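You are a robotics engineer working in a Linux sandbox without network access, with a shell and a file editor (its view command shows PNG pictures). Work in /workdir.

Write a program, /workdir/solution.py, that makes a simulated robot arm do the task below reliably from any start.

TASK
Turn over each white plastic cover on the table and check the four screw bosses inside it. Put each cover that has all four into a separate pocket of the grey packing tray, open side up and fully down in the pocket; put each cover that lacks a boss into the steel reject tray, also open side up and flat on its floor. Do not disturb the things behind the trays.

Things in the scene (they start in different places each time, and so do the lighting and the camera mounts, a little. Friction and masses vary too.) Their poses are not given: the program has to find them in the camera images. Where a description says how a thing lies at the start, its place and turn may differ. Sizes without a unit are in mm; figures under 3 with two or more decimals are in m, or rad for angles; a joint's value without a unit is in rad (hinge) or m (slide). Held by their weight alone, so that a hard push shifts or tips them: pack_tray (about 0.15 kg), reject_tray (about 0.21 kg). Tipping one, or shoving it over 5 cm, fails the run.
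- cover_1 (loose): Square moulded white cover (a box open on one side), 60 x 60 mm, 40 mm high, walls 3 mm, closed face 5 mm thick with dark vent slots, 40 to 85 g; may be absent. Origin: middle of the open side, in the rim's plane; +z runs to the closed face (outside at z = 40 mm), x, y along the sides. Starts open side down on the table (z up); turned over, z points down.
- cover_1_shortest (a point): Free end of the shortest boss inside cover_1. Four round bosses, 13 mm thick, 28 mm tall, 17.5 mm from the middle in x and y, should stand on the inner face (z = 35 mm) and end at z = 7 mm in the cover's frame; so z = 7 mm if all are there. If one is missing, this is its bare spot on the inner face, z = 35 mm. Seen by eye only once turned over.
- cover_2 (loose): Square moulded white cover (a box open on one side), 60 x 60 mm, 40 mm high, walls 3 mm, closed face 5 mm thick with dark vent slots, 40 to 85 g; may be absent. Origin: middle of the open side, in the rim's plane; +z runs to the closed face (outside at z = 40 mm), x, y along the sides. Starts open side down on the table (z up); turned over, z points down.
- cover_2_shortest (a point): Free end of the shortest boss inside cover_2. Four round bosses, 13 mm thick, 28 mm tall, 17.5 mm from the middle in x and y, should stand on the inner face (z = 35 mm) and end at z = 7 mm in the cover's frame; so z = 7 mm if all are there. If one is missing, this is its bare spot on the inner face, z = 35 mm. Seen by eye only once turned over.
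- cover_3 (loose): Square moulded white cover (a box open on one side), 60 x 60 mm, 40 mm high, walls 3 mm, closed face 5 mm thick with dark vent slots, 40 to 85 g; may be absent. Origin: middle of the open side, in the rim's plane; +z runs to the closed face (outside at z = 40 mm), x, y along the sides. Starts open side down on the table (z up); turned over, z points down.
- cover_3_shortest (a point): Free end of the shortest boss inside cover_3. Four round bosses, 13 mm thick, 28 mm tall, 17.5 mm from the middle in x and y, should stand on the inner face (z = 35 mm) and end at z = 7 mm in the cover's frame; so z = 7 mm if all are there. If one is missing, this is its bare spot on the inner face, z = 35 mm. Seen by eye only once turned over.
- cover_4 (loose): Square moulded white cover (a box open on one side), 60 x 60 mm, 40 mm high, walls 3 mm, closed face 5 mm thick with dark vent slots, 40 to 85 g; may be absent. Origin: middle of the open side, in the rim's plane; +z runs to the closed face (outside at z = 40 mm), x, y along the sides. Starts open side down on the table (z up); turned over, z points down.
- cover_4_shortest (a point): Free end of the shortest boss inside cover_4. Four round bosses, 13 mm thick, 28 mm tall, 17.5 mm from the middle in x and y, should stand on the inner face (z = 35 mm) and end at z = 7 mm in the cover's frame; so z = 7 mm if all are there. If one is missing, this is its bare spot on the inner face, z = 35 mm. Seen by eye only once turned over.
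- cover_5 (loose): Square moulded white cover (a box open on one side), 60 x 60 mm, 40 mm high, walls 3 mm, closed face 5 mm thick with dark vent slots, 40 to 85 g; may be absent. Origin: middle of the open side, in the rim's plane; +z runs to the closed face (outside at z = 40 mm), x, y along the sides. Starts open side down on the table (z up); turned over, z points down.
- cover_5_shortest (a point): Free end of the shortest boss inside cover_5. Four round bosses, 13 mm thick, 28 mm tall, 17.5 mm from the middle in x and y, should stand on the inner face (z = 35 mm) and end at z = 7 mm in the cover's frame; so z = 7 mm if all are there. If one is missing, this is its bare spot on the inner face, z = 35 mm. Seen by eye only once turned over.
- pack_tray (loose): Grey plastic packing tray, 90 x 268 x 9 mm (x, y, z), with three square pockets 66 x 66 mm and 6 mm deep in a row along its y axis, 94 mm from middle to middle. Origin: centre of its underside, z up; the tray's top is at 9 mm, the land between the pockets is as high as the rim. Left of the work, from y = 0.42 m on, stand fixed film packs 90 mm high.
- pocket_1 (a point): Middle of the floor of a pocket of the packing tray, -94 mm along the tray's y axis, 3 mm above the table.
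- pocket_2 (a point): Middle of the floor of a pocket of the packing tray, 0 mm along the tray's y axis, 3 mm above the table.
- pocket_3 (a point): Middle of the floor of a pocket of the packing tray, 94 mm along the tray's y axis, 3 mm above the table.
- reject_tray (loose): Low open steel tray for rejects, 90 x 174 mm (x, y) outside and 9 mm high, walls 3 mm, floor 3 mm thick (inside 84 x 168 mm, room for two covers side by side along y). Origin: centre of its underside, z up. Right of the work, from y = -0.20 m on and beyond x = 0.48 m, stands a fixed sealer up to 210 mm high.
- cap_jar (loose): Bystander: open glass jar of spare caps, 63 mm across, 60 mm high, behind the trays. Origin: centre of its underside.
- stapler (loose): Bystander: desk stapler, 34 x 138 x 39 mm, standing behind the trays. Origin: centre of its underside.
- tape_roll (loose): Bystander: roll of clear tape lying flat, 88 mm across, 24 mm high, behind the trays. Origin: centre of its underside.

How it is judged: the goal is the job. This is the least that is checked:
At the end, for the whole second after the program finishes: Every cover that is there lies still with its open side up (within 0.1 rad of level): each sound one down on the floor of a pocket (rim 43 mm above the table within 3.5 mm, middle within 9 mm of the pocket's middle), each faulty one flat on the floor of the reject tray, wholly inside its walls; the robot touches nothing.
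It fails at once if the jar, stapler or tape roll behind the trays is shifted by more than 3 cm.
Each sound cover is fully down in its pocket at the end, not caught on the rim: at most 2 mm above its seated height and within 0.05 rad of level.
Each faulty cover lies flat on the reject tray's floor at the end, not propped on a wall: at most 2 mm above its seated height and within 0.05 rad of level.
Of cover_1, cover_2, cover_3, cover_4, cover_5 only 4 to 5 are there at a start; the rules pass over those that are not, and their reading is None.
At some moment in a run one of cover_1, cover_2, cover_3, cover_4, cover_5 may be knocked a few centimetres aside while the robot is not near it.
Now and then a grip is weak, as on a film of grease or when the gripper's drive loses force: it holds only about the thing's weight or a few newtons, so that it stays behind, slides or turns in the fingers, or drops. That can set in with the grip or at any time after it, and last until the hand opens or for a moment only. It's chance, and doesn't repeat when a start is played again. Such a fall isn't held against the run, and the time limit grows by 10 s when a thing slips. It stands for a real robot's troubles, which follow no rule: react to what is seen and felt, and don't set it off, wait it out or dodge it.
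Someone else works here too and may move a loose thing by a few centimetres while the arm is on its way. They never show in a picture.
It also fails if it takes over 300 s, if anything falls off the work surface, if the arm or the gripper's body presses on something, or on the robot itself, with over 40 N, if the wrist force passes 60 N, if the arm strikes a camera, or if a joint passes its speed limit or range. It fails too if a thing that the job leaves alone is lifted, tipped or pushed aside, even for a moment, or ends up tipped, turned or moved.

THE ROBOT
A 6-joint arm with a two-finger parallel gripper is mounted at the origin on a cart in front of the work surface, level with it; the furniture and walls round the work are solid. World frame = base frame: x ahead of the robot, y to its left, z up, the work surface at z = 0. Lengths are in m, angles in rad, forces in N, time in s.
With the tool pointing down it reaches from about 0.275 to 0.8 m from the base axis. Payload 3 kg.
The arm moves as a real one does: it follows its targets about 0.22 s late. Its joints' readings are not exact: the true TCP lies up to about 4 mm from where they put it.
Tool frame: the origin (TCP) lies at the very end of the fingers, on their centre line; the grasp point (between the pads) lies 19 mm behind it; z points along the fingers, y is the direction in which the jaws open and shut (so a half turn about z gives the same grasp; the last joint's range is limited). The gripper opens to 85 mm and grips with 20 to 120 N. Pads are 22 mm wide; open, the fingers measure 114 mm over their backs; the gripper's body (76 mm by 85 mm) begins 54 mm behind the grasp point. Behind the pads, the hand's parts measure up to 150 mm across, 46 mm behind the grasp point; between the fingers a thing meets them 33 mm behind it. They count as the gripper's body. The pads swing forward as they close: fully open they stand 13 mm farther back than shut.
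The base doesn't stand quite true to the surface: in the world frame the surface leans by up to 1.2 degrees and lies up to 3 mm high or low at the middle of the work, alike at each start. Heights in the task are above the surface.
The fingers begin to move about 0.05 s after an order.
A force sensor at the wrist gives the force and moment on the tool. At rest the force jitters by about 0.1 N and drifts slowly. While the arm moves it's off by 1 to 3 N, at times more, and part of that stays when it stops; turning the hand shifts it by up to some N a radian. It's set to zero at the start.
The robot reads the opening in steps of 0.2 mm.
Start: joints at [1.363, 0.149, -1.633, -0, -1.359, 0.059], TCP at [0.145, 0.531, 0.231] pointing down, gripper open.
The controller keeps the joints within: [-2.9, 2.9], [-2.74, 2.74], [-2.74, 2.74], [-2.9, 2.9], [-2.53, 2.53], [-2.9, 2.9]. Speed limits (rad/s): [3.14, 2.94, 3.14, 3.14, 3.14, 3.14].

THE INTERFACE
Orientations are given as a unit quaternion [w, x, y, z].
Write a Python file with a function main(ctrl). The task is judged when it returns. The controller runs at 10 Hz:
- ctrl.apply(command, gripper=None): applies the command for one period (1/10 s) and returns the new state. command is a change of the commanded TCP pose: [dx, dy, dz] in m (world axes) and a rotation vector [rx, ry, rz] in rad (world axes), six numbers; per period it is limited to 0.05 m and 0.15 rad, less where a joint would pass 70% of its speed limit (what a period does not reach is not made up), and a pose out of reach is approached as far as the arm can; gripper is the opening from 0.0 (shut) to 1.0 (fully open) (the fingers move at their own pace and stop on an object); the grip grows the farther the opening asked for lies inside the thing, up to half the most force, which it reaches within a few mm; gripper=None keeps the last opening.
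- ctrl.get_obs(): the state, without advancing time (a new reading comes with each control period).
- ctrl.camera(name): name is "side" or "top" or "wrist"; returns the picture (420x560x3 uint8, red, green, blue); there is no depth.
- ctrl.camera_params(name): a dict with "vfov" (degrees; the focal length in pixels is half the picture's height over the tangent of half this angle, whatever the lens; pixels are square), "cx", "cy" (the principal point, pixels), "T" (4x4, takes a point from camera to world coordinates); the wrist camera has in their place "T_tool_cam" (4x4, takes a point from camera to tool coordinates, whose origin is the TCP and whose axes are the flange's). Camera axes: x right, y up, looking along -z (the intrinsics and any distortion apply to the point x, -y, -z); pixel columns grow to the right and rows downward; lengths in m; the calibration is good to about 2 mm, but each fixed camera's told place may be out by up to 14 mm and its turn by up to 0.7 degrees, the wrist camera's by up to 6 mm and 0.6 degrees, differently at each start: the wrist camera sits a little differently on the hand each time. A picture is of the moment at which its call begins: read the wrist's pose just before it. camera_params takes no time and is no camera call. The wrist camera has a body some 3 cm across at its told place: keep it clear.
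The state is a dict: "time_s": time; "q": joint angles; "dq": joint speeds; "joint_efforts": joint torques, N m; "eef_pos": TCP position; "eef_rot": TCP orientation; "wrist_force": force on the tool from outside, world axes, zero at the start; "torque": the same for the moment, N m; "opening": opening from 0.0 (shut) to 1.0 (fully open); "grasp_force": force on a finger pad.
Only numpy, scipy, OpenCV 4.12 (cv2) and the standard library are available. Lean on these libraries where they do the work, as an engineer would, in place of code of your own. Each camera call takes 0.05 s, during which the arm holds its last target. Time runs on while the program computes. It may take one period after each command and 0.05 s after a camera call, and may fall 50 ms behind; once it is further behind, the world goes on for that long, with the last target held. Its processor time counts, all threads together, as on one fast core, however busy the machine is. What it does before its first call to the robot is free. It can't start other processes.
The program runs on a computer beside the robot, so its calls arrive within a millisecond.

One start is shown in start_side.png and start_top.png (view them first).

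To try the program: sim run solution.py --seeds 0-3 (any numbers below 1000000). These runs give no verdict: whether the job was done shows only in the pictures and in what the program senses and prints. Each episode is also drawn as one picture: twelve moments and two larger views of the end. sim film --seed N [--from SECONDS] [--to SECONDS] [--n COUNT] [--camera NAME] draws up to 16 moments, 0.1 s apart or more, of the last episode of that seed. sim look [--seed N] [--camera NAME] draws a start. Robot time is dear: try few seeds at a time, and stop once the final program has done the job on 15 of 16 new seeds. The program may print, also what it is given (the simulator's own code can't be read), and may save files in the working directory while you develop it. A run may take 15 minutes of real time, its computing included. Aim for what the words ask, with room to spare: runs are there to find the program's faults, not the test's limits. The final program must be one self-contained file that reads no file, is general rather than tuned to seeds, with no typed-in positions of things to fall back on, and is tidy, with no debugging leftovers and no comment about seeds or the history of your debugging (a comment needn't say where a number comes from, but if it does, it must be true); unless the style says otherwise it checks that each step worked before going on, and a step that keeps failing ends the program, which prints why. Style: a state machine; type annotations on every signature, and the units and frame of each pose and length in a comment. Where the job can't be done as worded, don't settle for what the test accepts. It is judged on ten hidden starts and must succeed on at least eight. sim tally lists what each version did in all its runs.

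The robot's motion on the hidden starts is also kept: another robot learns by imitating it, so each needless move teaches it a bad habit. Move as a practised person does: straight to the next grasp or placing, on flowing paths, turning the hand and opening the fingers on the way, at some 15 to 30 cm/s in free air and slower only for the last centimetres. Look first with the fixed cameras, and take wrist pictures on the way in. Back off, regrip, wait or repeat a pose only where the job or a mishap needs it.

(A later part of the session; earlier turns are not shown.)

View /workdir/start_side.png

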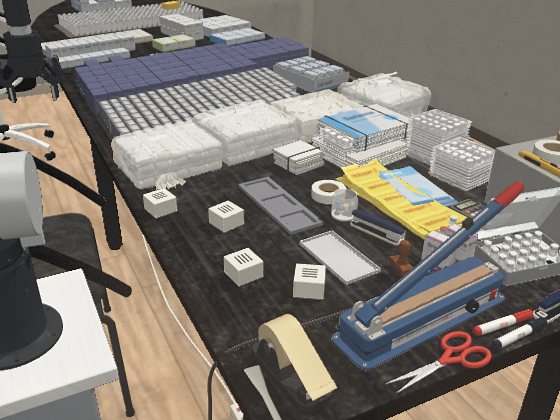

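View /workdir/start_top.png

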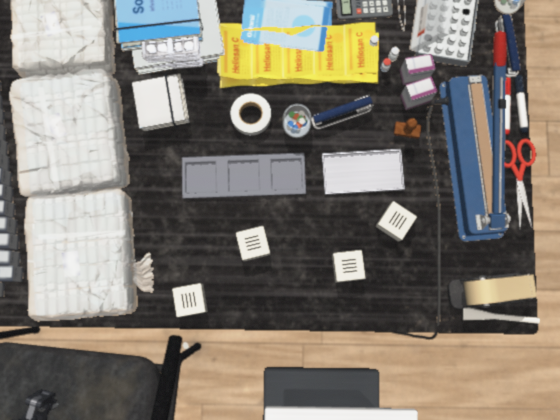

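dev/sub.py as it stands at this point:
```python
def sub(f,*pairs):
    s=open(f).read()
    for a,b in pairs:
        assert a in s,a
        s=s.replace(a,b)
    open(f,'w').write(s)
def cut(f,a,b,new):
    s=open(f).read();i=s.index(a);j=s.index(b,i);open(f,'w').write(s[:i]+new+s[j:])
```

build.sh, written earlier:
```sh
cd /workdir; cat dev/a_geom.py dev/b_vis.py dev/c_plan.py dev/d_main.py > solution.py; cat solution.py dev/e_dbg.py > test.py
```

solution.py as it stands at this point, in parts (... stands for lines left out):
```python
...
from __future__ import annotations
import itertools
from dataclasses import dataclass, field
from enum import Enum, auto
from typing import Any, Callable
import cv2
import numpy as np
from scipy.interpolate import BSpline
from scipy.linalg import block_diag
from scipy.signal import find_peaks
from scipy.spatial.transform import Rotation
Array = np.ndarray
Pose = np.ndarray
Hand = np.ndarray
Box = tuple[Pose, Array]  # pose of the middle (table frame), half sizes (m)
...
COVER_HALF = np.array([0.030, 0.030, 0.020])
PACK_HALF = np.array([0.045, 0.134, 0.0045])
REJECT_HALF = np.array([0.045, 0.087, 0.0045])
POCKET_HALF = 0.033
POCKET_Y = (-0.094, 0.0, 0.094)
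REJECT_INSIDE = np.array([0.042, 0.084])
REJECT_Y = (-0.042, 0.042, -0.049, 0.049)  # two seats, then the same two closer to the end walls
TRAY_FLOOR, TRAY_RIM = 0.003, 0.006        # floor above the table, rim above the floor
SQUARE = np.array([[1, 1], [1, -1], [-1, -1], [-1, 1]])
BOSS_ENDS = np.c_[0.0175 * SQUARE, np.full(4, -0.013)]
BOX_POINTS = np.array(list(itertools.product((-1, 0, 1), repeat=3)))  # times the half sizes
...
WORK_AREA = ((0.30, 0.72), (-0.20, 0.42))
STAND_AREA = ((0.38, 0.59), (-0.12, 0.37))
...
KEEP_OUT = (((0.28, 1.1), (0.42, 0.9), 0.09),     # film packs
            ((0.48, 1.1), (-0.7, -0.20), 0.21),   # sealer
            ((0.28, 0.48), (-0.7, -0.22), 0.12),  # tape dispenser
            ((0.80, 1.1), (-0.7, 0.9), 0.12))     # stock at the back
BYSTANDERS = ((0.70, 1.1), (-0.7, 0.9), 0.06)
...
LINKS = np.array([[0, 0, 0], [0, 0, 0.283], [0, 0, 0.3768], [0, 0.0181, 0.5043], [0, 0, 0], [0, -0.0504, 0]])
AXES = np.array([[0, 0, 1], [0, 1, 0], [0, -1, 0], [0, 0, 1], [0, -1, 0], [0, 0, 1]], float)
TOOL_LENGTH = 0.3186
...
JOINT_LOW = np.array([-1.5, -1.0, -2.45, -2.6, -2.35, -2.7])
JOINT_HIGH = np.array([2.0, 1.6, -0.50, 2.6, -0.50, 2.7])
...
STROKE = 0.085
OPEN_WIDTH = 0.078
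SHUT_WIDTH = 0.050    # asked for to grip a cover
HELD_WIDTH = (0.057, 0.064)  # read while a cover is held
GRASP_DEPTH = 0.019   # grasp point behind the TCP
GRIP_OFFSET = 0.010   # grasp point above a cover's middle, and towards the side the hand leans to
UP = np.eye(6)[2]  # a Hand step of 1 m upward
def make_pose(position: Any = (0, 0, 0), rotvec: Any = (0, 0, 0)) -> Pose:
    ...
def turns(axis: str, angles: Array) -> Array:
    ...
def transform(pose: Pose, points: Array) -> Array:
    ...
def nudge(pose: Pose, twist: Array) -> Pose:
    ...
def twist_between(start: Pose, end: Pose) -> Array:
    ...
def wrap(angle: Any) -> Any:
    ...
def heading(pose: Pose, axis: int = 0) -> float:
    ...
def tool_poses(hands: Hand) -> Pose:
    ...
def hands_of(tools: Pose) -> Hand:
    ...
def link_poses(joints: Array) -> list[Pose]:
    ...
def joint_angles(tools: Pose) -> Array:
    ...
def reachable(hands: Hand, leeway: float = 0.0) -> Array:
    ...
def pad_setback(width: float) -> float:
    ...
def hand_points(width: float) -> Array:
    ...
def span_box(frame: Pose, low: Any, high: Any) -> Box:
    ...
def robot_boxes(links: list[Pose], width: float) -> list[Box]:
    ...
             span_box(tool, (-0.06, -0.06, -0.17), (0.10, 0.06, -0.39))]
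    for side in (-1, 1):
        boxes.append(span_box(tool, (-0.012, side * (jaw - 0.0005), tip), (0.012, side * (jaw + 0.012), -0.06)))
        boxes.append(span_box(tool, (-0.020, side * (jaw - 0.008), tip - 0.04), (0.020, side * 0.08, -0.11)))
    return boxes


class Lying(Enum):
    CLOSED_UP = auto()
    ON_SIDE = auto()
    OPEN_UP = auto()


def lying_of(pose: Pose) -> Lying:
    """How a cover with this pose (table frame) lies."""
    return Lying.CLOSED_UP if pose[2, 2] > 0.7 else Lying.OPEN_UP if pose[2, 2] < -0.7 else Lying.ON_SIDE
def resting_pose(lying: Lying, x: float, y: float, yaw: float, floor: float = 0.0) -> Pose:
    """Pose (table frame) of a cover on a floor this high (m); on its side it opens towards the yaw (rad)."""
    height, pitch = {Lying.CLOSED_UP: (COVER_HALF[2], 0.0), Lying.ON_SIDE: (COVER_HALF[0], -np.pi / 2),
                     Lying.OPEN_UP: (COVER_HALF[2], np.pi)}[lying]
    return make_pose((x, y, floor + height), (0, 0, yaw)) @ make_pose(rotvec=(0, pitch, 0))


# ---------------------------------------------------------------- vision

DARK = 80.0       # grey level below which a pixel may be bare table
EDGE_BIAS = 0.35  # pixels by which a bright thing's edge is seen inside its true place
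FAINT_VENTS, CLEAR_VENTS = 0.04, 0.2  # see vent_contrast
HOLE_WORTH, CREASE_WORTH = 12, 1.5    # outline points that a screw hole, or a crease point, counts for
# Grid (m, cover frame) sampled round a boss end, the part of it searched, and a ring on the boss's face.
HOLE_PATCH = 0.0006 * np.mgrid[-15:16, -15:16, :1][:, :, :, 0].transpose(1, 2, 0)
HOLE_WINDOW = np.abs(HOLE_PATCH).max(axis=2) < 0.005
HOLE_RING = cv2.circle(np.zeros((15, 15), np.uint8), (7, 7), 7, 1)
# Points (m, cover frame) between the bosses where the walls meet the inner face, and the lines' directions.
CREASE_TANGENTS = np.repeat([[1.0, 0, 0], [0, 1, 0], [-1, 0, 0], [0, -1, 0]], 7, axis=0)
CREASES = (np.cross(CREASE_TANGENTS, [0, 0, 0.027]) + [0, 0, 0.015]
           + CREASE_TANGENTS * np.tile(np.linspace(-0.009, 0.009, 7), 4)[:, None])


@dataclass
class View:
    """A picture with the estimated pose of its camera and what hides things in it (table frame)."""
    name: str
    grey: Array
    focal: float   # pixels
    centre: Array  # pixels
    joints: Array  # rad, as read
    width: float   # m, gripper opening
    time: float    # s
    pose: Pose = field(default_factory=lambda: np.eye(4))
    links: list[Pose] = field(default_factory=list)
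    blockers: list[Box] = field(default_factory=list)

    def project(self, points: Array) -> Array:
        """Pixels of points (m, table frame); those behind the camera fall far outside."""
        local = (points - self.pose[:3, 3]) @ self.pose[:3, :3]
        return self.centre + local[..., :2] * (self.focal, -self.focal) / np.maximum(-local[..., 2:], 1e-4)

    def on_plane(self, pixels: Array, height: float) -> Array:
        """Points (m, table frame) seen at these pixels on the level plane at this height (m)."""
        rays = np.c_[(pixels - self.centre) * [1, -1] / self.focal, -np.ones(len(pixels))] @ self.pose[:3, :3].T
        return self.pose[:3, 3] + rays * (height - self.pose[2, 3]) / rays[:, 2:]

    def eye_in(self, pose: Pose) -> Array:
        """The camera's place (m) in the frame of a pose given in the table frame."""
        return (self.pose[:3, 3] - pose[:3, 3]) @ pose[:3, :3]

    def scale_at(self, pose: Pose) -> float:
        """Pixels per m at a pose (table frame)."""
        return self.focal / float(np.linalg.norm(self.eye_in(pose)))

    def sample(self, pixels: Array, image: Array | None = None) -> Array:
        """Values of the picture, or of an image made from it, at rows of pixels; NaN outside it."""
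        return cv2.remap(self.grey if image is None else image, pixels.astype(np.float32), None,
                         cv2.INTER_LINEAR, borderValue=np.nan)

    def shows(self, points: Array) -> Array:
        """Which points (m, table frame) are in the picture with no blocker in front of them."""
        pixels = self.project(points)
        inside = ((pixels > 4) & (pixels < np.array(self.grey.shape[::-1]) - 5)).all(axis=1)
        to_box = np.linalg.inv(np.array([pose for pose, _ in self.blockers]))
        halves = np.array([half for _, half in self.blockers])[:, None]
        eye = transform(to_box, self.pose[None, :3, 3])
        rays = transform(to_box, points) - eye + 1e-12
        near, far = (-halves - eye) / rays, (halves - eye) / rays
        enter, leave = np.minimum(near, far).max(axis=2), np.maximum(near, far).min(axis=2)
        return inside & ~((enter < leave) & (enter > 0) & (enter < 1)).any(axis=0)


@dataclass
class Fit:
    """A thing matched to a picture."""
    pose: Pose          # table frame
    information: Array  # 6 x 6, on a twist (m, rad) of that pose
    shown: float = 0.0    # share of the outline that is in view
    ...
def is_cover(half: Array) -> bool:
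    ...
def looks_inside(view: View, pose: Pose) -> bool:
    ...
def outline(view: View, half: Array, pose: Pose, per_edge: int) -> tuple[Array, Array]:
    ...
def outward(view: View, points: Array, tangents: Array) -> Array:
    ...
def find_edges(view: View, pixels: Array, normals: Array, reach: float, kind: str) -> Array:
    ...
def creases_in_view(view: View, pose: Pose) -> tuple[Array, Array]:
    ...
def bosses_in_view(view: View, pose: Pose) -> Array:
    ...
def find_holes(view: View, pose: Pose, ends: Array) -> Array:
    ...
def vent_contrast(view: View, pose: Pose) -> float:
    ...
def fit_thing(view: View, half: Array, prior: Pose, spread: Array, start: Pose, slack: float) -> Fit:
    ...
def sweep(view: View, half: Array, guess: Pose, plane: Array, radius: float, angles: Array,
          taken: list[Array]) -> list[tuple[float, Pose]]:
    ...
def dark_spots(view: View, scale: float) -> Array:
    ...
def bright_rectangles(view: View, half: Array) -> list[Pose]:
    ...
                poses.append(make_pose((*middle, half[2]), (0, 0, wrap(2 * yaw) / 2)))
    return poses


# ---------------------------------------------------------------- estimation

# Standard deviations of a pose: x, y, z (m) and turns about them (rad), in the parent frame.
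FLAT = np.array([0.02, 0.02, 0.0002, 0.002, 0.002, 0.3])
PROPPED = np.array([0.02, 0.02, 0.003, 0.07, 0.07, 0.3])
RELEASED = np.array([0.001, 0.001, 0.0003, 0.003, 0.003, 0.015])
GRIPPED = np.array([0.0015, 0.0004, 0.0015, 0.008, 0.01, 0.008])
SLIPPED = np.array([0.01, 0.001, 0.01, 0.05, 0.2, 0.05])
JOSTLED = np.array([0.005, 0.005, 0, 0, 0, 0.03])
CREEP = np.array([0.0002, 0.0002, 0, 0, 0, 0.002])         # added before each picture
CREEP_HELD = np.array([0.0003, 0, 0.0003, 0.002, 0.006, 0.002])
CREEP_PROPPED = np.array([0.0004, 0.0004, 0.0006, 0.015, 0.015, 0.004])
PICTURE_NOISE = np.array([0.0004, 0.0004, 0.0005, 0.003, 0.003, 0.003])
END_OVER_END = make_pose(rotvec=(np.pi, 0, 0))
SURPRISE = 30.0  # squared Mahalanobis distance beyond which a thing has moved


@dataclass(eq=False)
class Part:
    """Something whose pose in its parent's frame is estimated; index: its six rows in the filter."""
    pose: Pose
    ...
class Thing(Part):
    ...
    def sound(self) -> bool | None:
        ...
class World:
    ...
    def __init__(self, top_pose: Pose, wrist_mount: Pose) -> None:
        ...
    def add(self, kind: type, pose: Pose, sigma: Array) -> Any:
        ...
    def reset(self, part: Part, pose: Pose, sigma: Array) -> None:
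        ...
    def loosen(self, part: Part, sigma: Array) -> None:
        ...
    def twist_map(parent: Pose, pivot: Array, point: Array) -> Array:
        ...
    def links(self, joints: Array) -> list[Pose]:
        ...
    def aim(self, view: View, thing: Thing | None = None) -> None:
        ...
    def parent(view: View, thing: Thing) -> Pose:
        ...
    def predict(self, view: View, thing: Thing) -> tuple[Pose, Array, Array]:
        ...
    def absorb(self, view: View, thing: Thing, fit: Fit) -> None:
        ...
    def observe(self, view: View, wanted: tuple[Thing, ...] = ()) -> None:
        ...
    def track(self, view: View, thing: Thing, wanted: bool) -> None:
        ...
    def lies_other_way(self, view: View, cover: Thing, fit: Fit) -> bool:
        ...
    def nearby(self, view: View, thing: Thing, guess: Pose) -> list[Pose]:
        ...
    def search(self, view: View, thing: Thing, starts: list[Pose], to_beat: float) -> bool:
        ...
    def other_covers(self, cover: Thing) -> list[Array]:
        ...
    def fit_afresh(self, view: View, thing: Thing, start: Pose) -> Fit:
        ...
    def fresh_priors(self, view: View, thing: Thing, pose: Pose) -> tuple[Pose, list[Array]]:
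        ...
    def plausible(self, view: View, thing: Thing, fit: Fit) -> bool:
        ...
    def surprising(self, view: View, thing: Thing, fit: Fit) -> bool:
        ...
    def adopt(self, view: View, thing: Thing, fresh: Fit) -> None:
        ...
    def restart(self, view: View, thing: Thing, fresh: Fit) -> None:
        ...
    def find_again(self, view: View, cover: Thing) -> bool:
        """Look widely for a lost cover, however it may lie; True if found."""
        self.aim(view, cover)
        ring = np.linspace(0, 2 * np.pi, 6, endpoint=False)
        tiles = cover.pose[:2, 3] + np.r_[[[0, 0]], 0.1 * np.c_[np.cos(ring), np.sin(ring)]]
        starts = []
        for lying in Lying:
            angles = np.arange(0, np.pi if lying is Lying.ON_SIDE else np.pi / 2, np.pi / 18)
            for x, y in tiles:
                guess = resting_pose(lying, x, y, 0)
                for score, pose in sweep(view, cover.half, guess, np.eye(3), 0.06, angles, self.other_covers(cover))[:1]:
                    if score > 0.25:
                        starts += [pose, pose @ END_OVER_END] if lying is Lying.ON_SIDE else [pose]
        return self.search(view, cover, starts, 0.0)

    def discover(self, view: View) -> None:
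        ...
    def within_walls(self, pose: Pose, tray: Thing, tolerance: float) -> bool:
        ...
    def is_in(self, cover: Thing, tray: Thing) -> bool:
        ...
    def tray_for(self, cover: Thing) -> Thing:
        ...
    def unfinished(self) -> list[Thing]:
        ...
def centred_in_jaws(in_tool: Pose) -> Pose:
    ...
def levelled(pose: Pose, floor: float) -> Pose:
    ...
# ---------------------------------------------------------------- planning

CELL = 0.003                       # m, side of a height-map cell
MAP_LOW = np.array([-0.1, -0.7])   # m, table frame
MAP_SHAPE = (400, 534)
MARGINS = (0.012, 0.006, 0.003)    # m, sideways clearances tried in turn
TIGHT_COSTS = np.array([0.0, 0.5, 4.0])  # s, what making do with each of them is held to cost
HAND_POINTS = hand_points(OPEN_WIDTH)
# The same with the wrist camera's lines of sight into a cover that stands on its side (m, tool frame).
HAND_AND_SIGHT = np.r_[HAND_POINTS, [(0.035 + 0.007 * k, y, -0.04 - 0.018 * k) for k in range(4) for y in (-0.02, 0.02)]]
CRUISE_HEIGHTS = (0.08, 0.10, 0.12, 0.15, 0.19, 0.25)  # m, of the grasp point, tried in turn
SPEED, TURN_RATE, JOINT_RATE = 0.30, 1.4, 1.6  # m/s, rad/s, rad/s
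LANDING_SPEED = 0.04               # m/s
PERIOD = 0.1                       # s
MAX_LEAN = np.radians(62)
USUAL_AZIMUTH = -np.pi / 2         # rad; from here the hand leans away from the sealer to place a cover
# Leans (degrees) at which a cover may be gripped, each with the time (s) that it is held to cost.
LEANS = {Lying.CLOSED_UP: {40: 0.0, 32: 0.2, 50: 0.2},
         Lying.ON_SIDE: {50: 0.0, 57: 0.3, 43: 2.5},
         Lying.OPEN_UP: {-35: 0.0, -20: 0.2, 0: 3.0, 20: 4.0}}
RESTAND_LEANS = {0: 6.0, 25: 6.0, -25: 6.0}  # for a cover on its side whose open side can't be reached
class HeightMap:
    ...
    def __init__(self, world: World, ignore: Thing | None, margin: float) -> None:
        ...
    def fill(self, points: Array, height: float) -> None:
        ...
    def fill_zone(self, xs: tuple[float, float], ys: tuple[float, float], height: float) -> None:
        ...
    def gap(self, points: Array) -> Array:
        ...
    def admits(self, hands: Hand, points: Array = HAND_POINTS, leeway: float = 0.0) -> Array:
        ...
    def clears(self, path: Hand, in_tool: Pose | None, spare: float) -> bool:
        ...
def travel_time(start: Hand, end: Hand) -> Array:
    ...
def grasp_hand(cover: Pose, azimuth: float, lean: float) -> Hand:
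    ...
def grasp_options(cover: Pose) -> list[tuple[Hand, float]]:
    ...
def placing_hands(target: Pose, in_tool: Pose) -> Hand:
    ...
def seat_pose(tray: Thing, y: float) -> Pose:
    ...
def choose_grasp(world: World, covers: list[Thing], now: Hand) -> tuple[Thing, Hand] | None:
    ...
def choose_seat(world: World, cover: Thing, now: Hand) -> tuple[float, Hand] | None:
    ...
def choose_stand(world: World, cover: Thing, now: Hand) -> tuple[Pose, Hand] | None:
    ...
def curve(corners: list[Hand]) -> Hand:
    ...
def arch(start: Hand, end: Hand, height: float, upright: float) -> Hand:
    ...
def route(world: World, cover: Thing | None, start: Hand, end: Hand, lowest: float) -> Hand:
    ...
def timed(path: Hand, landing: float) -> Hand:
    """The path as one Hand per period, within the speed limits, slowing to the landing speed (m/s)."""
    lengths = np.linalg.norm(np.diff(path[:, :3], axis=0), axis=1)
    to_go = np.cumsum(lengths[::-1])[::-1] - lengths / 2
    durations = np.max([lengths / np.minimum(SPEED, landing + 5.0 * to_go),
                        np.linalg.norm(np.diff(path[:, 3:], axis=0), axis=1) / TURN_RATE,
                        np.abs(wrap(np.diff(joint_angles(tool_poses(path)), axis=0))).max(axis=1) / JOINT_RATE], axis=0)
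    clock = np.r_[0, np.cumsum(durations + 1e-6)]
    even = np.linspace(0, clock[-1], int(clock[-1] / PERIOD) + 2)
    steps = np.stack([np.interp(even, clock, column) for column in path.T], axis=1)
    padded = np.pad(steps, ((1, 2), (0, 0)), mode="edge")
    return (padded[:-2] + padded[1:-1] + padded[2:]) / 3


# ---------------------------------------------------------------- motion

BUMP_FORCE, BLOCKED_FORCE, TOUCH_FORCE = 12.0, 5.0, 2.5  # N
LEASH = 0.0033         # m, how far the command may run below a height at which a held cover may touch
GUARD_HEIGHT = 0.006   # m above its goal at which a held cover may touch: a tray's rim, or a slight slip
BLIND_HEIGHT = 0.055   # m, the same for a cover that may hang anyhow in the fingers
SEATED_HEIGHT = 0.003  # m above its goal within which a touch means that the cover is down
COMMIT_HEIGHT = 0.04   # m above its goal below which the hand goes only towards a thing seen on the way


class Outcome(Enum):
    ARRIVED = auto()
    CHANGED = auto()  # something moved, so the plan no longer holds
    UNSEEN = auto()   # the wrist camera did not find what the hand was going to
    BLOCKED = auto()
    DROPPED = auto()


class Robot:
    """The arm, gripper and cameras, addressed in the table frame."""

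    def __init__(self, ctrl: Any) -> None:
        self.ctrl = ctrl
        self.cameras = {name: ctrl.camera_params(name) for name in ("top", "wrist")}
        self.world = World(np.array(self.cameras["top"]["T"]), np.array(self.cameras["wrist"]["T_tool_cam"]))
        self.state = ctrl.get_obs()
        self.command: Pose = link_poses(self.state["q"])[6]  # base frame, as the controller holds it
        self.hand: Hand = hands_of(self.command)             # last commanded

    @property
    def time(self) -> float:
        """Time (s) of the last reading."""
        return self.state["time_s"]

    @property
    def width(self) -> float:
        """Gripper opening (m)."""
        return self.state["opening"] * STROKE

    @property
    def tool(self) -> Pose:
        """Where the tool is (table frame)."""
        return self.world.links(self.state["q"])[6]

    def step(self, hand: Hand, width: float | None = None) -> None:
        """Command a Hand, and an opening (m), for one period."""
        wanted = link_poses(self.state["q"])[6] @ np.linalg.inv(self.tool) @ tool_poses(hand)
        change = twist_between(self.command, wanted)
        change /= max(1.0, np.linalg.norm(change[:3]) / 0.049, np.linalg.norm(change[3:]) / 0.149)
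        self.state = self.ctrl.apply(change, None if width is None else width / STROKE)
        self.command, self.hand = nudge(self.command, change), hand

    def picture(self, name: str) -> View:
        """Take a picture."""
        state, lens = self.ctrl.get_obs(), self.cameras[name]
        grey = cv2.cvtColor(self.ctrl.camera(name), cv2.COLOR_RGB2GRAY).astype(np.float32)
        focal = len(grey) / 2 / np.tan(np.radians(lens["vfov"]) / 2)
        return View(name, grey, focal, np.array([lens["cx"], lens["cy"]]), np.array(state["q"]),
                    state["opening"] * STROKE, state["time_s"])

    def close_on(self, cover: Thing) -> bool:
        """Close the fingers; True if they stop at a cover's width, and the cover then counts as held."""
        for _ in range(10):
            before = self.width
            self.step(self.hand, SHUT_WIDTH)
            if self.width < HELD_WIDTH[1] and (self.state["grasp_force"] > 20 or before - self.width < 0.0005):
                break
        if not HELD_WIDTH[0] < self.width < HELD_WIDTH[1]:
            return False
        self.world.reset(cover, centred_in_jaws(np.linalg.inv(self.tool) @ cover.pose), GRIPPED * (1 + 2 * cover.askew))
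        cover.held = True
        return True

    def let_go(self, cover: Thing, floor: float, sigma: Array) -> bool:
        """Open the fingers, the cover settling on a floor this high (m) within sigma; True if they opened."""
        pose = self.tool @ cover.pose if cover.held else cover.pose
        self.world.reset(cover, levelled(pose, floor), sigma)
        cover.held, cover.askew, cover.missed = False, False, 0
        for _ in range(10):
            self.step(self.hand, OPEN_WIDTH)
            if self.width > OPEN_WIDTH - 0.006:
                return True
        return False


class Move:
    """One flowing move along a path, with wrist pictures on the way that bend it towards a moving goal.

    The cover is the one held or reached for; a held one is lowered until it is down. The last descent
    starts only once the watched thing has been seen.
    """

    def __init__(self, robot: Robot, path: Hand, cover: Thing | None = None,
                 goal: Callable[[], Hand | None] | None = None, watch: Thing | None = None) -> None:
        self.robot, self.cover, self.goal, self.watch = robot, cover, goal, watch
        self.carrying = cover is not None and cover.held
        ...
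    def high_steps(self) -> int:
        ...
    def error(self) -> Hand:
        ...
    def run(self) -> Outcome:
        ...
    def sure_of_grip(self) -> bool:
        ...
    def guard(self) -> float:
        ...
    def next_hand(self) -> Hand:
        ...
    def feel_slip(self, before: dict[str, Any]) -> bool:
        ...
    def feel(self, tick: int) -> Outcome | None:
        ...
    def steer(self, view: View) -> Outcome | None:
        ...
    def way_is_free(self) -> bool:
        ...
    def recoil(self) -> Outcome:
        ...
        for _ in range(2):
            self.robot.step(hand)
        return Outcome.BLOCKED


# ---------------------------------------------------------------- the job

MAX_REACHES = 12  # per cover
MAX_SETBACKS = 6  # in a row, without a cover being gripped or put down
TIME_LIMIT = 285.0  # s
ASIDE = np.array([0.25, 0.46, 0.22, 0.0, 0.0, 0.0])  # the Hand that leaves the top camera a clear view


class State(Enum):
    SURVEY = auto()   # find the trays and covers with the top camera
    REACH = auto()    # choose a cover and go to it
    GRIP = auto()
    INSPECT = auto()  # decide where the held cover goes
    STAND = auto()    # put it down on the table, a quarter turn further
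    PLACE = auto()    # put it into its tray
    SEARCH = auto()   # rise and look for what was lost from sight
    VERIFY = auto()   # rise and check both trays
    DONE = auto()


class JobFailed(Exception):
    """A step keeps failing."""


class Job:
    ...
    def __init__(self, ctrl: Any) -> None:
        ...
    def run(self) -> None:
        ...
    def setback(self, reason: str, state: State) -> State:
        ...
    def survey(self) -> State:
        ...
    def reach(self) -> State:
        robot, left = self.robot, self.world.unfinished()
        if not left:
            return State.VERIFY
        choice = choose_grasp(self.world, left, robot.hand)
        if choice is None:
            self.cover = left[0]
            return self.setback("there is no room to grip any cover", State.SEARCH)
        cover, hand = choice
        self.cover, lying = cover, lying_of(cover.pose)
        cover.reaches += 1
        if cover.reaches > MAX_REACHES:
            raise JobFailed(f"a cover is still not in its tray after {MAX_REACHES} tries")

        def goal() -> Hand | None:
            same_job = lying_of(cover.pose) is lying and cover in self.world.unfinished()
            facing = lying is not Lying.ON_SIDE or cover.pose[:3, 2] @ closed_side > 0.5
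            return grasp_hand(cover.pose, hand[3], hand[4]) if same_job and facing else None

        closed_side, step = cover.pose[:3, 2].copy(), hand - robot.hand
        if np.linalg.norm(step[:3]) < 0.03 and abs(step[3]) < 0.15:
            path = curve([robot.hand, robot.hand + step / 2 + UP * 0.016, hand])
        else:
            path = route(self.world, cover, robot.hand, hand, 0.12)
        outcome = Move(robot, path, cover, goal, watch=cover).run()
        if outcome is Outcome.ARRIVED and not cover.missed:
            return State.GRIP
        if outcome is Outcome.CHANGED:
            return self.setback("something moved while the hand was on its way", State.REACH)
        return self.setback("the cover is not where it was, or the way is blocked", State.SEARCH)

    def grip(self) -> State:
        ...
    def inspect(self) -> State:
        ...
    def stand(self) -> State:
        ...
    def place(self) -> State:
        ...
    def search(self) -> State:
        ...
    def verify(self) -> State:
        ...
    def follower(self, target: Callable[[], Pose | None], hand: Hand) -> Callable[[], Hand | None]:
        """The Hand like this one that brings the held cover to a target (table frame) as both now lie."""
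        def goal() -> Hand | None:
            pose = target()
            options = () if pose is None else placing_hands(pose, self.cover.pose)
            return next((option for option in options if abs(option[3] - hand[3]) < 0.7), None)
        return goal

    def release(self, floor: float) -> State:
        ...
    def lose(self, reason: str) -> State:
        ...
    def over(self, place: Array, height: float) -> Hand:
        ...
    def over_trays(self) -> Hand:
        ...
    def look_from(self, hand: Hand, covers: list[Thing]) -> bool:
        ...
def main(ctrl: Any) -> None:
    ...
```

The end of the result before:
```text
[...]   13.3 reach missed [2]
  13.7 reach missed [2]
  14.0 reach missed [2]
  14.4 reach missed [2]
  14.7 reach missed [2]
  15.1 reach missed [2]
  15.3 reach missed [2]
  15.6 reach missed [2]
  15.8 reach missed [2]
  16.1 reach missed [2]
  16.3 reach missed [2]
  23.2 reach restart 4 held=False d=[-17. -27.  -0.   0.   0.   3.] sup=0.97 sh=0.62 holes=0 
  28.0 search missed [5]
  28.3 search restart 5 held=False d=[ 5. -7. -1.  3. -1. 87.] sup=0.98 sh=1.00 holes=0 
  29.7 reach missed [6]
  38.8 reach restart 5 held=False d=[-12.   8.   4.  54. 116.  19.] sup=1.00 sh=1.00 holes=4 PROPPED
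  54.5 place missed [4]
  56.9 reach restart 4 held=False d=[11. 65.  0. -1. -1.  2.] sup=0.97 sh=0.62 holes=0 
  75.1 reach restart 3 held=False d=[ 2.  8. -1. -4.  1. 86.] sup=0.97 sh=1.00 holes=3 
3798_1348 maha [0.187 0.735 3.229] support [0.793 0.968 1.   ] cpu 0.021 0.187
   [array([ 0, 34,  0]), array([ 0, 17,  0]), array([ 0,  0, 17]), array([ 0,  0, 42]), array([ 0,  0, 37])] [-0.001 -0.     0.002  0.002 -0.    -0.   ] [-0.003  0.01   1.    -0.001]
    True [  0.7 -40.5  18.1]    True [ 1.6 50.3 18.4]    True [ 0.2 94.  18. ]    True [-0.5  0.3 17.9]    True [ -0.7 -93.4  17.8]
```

```bash
cd /workdir && awk 'length>120{print FILENAME":"FNR": "$0}' dev/[a-d]_*.py; python3 - <<'E'
import ast,re
s=open('solution.py').read();t=ast.parse(s)
for n in ast.walk(t):
    if isinstance(n,ast.FunctionDef):
        if not ast.get_docstring(n): print('nodoc',n.name,n.lineno)
        if n.returns is None or any(a.annotation is None and a.arg!='self' for a in n.args.args): print('noann',n.name)
    if isinstance(n,ast.ClassDef) and not ast.get_docstring(n): print('nodoc class',n.name)
names=set(re.findall(r'[A-Za-z_]\w*',s))
defs={n.name for n in ast.walk(t) if isinstance(n,(ast.FunctionDef,ast.ClassDef))}|{n.id for n in ast.walk(t) if isinstance(n,ast.Name) and isinstance(n.ctx,ast.Store)}|{n.attr for n in ast.walk(t) if isinstance(n,ast.Attribute) and isinstance(n.ctx,ast.Store)}
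print([d for d in defs if len(re.findall(r'\b'+d+r'\b',s))<2])
E
sed -n 400,412p dev/b_vis.py
```

```text
dev/b_vis.py:556:         if not thing.held and any(np.linalg.norm(place - fit.pose[:3, 3]) < 0.038 for place in self.other_covers(thing)):
dev/b_vis.py:602:                 for score, pose in sweep(view, cover.half, guess, np.eye(3), 0.06, angles, self.other_covers(cover))[:1]:
dev/c_plan.py:11: HAND_AND_SIGHT = np.r_[HAND_POINTS, [(0.035 + 0.007 * k, y, -0.04 - 0.018 * k) for k in range(4) for y in (-0.02, 0.02)]]
dev/c_plan.py:186:                 good[tightness == k] = heights.admits(regrips[index[tightness == k]], HAND_POINTS if k else HAND_AND_SIGHT)
dev/d_main.py:143:         unseen = watch is not None and (watch.missed > 0 or watch.seen_at < self.started - (3.0 if self.carrying else 0.5))
dev/d_test.py:9:         v=View(n,cv2.cvtColor(im,cv2.COLOR_RGB2GRAY).astype('f4'),210/np.tan(np.radians(p['vfov'])/2),np.array([p['cx'],p['cy']]),o['q'],o['opening']*STROKE,o['time_s'])
dev/d_test.py:11:         W.aim(v);ims.append((n,o,im,v.pose,[(W.pose_of(t,v.joints),t.half,t.held,t.seen_at==v.time) for t in W.trays+W.covers]));return v
dev/d_test.py:20:         d=twist_between(S['cmd'],want);d[3:]*=min(1,.149/(np.linalg.norm(d[3:])+1e-9));o=ctrl.apply(d,g);S['cmd']=nudge(S['cmd'],d);S['hand']=h;return o
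dev/d_test.py:31:         p[1,3]=0;k=np.abs(p[1,:3]).argmax();a=p[:3,k]*np.sign(p[1,k]);p=nudge(p,np.r_[0,0,0,np.cross(a,[0,1,0])]);W.reset(c,p,IN_HAND);c.held=True;look('wrist');print(c.pose[:3,3]*1000)
dev/d_test.py:34:             o=step(S['hand']-UP*.0005,None);print(' press',S['hand'][2]*1e3,hands_of(W.links(o['q'])[6])[2]*1e3,o['wrist_force'])
dev/d_test.py:36:         o=ctrl.get_obs();p=W.pose_of(c,o['q']);print('released at',p[:3,3]*1000,p[2,:3]);c.held=False;W.reset(c,p,np.array([.002,.002,.001,.01,.01,.02]))
dev/d_test.py:43:             hm=HeightMap(W,c,.007);H=np.array([grasp_hand(c.pose,a,np.radians(40)) for a in np.array([-1,0,1])*np.pi/2]);ok=hm.admits(H)
dev/d_test.py:50:         T=np.array([resting_pose(Lying.ON_SIDE,x,yy,a) for x in np.arange(.4,.56,.04) for yy in np.arange(-.1,.34,.04) for a in(-2,-1.57,-1.1,1.57)])
dev/d_test.py:54:         go(arch(S['hand'],H[i],.13),lambda:placing_hands(T[wh[i]][None],c.pose)[0][0]+UP*.002,None);rel(c,12 if n<2 else 4)
dev/d_test.py:57:             t=W.trays[tray].pose;p=transform(t,np.array([[0,y,0]]))[0];Hs=placing_hands(resting_pose(Lying.OPEN_UP,p[0],p[1],np.arctan2(t[1,0],t[0,0]),.003)[None],c.pose)[0]
nodoc class Lying
nodoc class Outcome
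nodoc class State
nodoc __init__ 1125
nodoc __init__ 1196
nodoc __init__ 1353
nodoc survey 1378
nodoc reach 1386
nodoc grip 1417
nodoc inspect 1423
nodoc stand 1436
nodoc place 1452
nodoc search 1471
nodoc verify 1477
nodoc goal 1400
nodoc goal 1489
['main']
        x, y, z = point - pivot
        result = np.zeros((6, 6))
        result[:3, :3] = result[3:, 3:] = parent[:3, :3]
        result[:3, 3:] = np.array([[0, z, -y], [-z, 0, x], [y, -x, 0]]) @ parent[:3, :3]
        return result

    def links(self, joints: Array) -> list[Pose]:
        """True poses (table frame) of the links and tool for the joint readings (rad)."""
        return [self.base.pose @ link for link in link_poses(joints + self.joint_errors)]

    def aim(self, view: View, thing: Thing | None = None) -> None:
        """Give a view its camera pose and the boxes that may hide the thing."""
        view.links = self.links(view.joints)
```

```bash
cd /workdir/dev && export OPENBLAS_NUM_THREADS=1 && cat > e2.py <<'E'
from sub import *
sub('a_geom.py',("class Lying(Enum):\n",'class Lying(Enum):\n    """Which way up a cover is."""\n'))
sub('b_vis.py',("""        if not thing.held and any(np.linalg.norm(place - fit.pose[:3, 3]) < 0.038 for place in self.other_covers(thing)):
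""","""        taken = [] if thing.held else self.other_covers(thing)
        if any(np.linalg.norm(place - fit.pose[:3, 3]) < 0.038 for place in taken):
"""),
("""        starts = []
        for lying in Lying:""","""        starts, taken = [], self.other_covers(cover)
        for lying in Lying:"""),
("angles, self.other_covers(cover))[:1]","angles, taken)[:1]"),
("""    shown: float = 0.0    # share""","""    shown: float = 0.0    # share"""),
("""    pose: Pose          # table frame
    information: Array  # 6""","""    pose: Pose            # table frame
    information: Array    # 6"""),
("""END_OVER_END = make_pose(rotvec=(np.pi, 0, 0))
""","""END_OVER_END = make_pose(rotvec=(np.pi, 0, 0))  # cover frame: swaps the open and the closed side
"""),
("""FLAT = np.array([0.02, 0.02, 0.0002, 0.002, 0.002, 0.3])
PROPPED = np.array([0.02, 0.02, 0.003, 0.07, 0.07, 0.3])
RELEASED = np.array([0.001, 0.001, 0.0003, 0.003, 0.003, 0.015])
GRIPPED = np.array([0.0015, 0.0004, 0.0015, 0.008, 0.01, 0.008])
SLIPPED = np.array([0.01, 0.001, 0.01, 0.05, 0.2, 0.05])
JOSTLED = np.array([0.005, 0.005, 0, 0, 0, 0.03])
CREEP = np.array([0.0002, 0.0002, 0, 0, 0, 0.002])         # added before each picture
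""","""FLAT = np.array([0.02, 0.02, 0.0002, 0.002, 0.002, 0.3])          # lying flat, roughly found
PROPPED = np.array([0.02, 0.02, 0.003, 0.07, 0.07, 0.3])          # caught on a tray's rim
RELEASED = np.array([0.001, 0.001, 0.0003, 0.003, 0.003, 0.015])  # just let go
GRIPPED = np.array([0.0015, 0.0004, 0.0015, 0.008, 0.01, 0.008])  # just gripped
SLIPPED = np.array([0.01, 0.001, 0.01, 0.05, 0.2, 0.05])          # shifted in the fingers
JOSTLED = np.array([0.005, 0.005, 0, 0, 0, 0.03])                 # a tray that a cover has run into
CREEP = np.array([0.0002, 0.0002, 0, 0, 0, 0.002])                # this and the next two: per picture
"""))
sub('c_plan.py',("""HAND_POINTS = hand_points(OPEN_WIDTH)
# The same with the wrist camera's lines of sight into a cover that stands on its side (m, tool frame).
HAND_AND_SIGHT = np.r_[HAND_POINTS, [(0.035 + 0.007 * k, y, -0.04 - 0.018 * k) for k in range(4) for y in (-0.02, 0.02)]]
""","""HAND_POINTS = hand_points(OPEN_WIDTH)  # m, tool frame
# The same with the wrist camera's lines of sight into a cover that stands on its side.
HAND_AND_SIGHT = np.r_[HAND_POINTS,
                       [(0.035 + 0.007 * k, y, -0.04 - 0.018 * k) for k in range(4) for y in (-0.02, 0.02)]]
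"""),
("""                good[tightness == k] = heights.admits(regrips[index[tightness == k]], HAND_POINTS if k else HAND_AND_SIGHT)
                good[good & (tightness == k)] = heights.admits(downs[index[good & (tightness == k)]])
""","""                tried = tightness == k
                good[tried] = heights.admits(regrips[index[tried]], HAND_POINTS if k else HAND_AND_SIGHT)
                good[good & tried] = heights.admits(downs[index[good & tried]])
"""))
sub('d_main.py',("""        unseen = watch is not None and (watch.missed > 0 or watch.seen_at < self.started - (3.0 if self.carrying else 0.5))
""","""        recently = self.started - (3.0 if self.carrying else 0.5)  # s
        unseen = watch is not None and (watch.missed > 0 or watch.seen_at < recently)
"""),
("class Outcome(Enum):\n",'class Outcome(Enum):\n    """How a move ended."""\n'),
("""class State(Enum):
    SURVEY = auto()   # find the trays and covers with the top camera
    REACH = auto()    # choose a cover and go to it
    GRIP = auto()
    INSPECT = auto()  # decide where the held cover goes
    STAND = auto()    # put it down on the table, a quarter turn further
    PLACE = auto()    # put it into its tray
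    SEARCH = auto()   # rise and look for what was lost from sight
    VERIFY = auto()   # rise and check both trays
""",'''class State(Enum):
    """A cover goes through REACH, GRIP, INSPECT and STAND, then REACH, GRIP, INSPECT and PLACE."""
    SURVEY = auto()
    REACH = auto()
    GRIP = auto()
    INSPECT = auto()
    STAND = auto()
    PLACE = auto()
    SEARCH = auto()
    VERIFY = auto()
'''),
*[(f"    def {n}(self) -> State:\n",f'    def {n}(self) -> State:\n        """{d}"""\n') for n,d in dict(
 survey="Find the trays and covers with the top camera.",
 reach="Choose the next cover and bring the open hand round it.",
 grip="Close the fingers on the cover.",
 inspect="Decide where the held cover goes: to a tray once its bosses are counted, else on to its side.",
 stand="Put the held cover down on the table, a quarter turn further, to be gripped again.",
 place="Carry the held cover to a free seat in its tray and lower it in.",
 search="Rise and look for a cover that was lost from sight, from ever farther away.",
 verify="Rise and check that every cover is down in its tray and that none is left on the table.").items()],
("""        def goal() -> Hand | None:
            same_job""",'''        def goal() -> Hand | None:
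            """The same grip on the cover as it now lies; None if that is no longer the grip it needs."""
            same_job'''),
("""        closed_side, step = cover.pose[:3, 2].copy(), hand - robot.hand
""","""        step = hand - robot.hand
"""),
("""        self.cover, lying = cover, lying_of(cover.pose)
""","""        self.cover, lying = cover, lying_of(cover.pose)
        closed_side = cover.pose[:3, 2].copy()  # direction, table frame
"""),
("""    The cover is the one held or reached for; a held one is lowered until it is down. The last descent
    starts only once the watched thing has been seen.
""","""    The path and the goal are Hands (table frame). The cover is the one held or reached for; a held one
    is lowered until it is down. The last descent starts only once the watched thing has been seen.
"""),
("""        self.hand: Hand = hands_of(self.command)             # last commanded
""","""        self.hand: Hand = hands_of(self.command)             # table frame, as last commanded
"""),
("""MAX_REACHES = 12  # per cover
MAX_SETBACKS = 6  # in a row""","""MAX_REACHES = 12    # per cover
MAX_SETBACKS = 6    # in a row"""),
("""  # the Hand that leaves the top camera a clear view""","""  # the Hand (table frame) that leaves the top camera clear"""),
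)
E
python3 e2.py && sh build.sh && cd .. && awk 'length>120' solution.py; sim run test.py --seeds 20-23 2>&1 | cut -c1-220
```

```text
sim: FileNotFoundError: [Errno 2] No such file or directory: 'test.py'
Traceback (most recent call last):
  File "/workdir/dev/e2.py", line 2, in <module>
    sub('a_geom.py',("class Lying(Enum):\n",'class Lying(Enum):\n    """Which way up a cover is."""\n'))
    ~~~^^^^^^^^^^^^^^^^^^^^^^^^^^^^^^^^^^^^^^^^^^^^^^^^^^^^^^^^^^^^^^^^^^^^^^^^^^^^^^^^^^^^^^^^^^^^^^^^^
  File "/workdir/dev/sub.py", line 4, in sub
    assert a in s,a
           ^^^^^^
AssertionError: class Lying(Enum):
```

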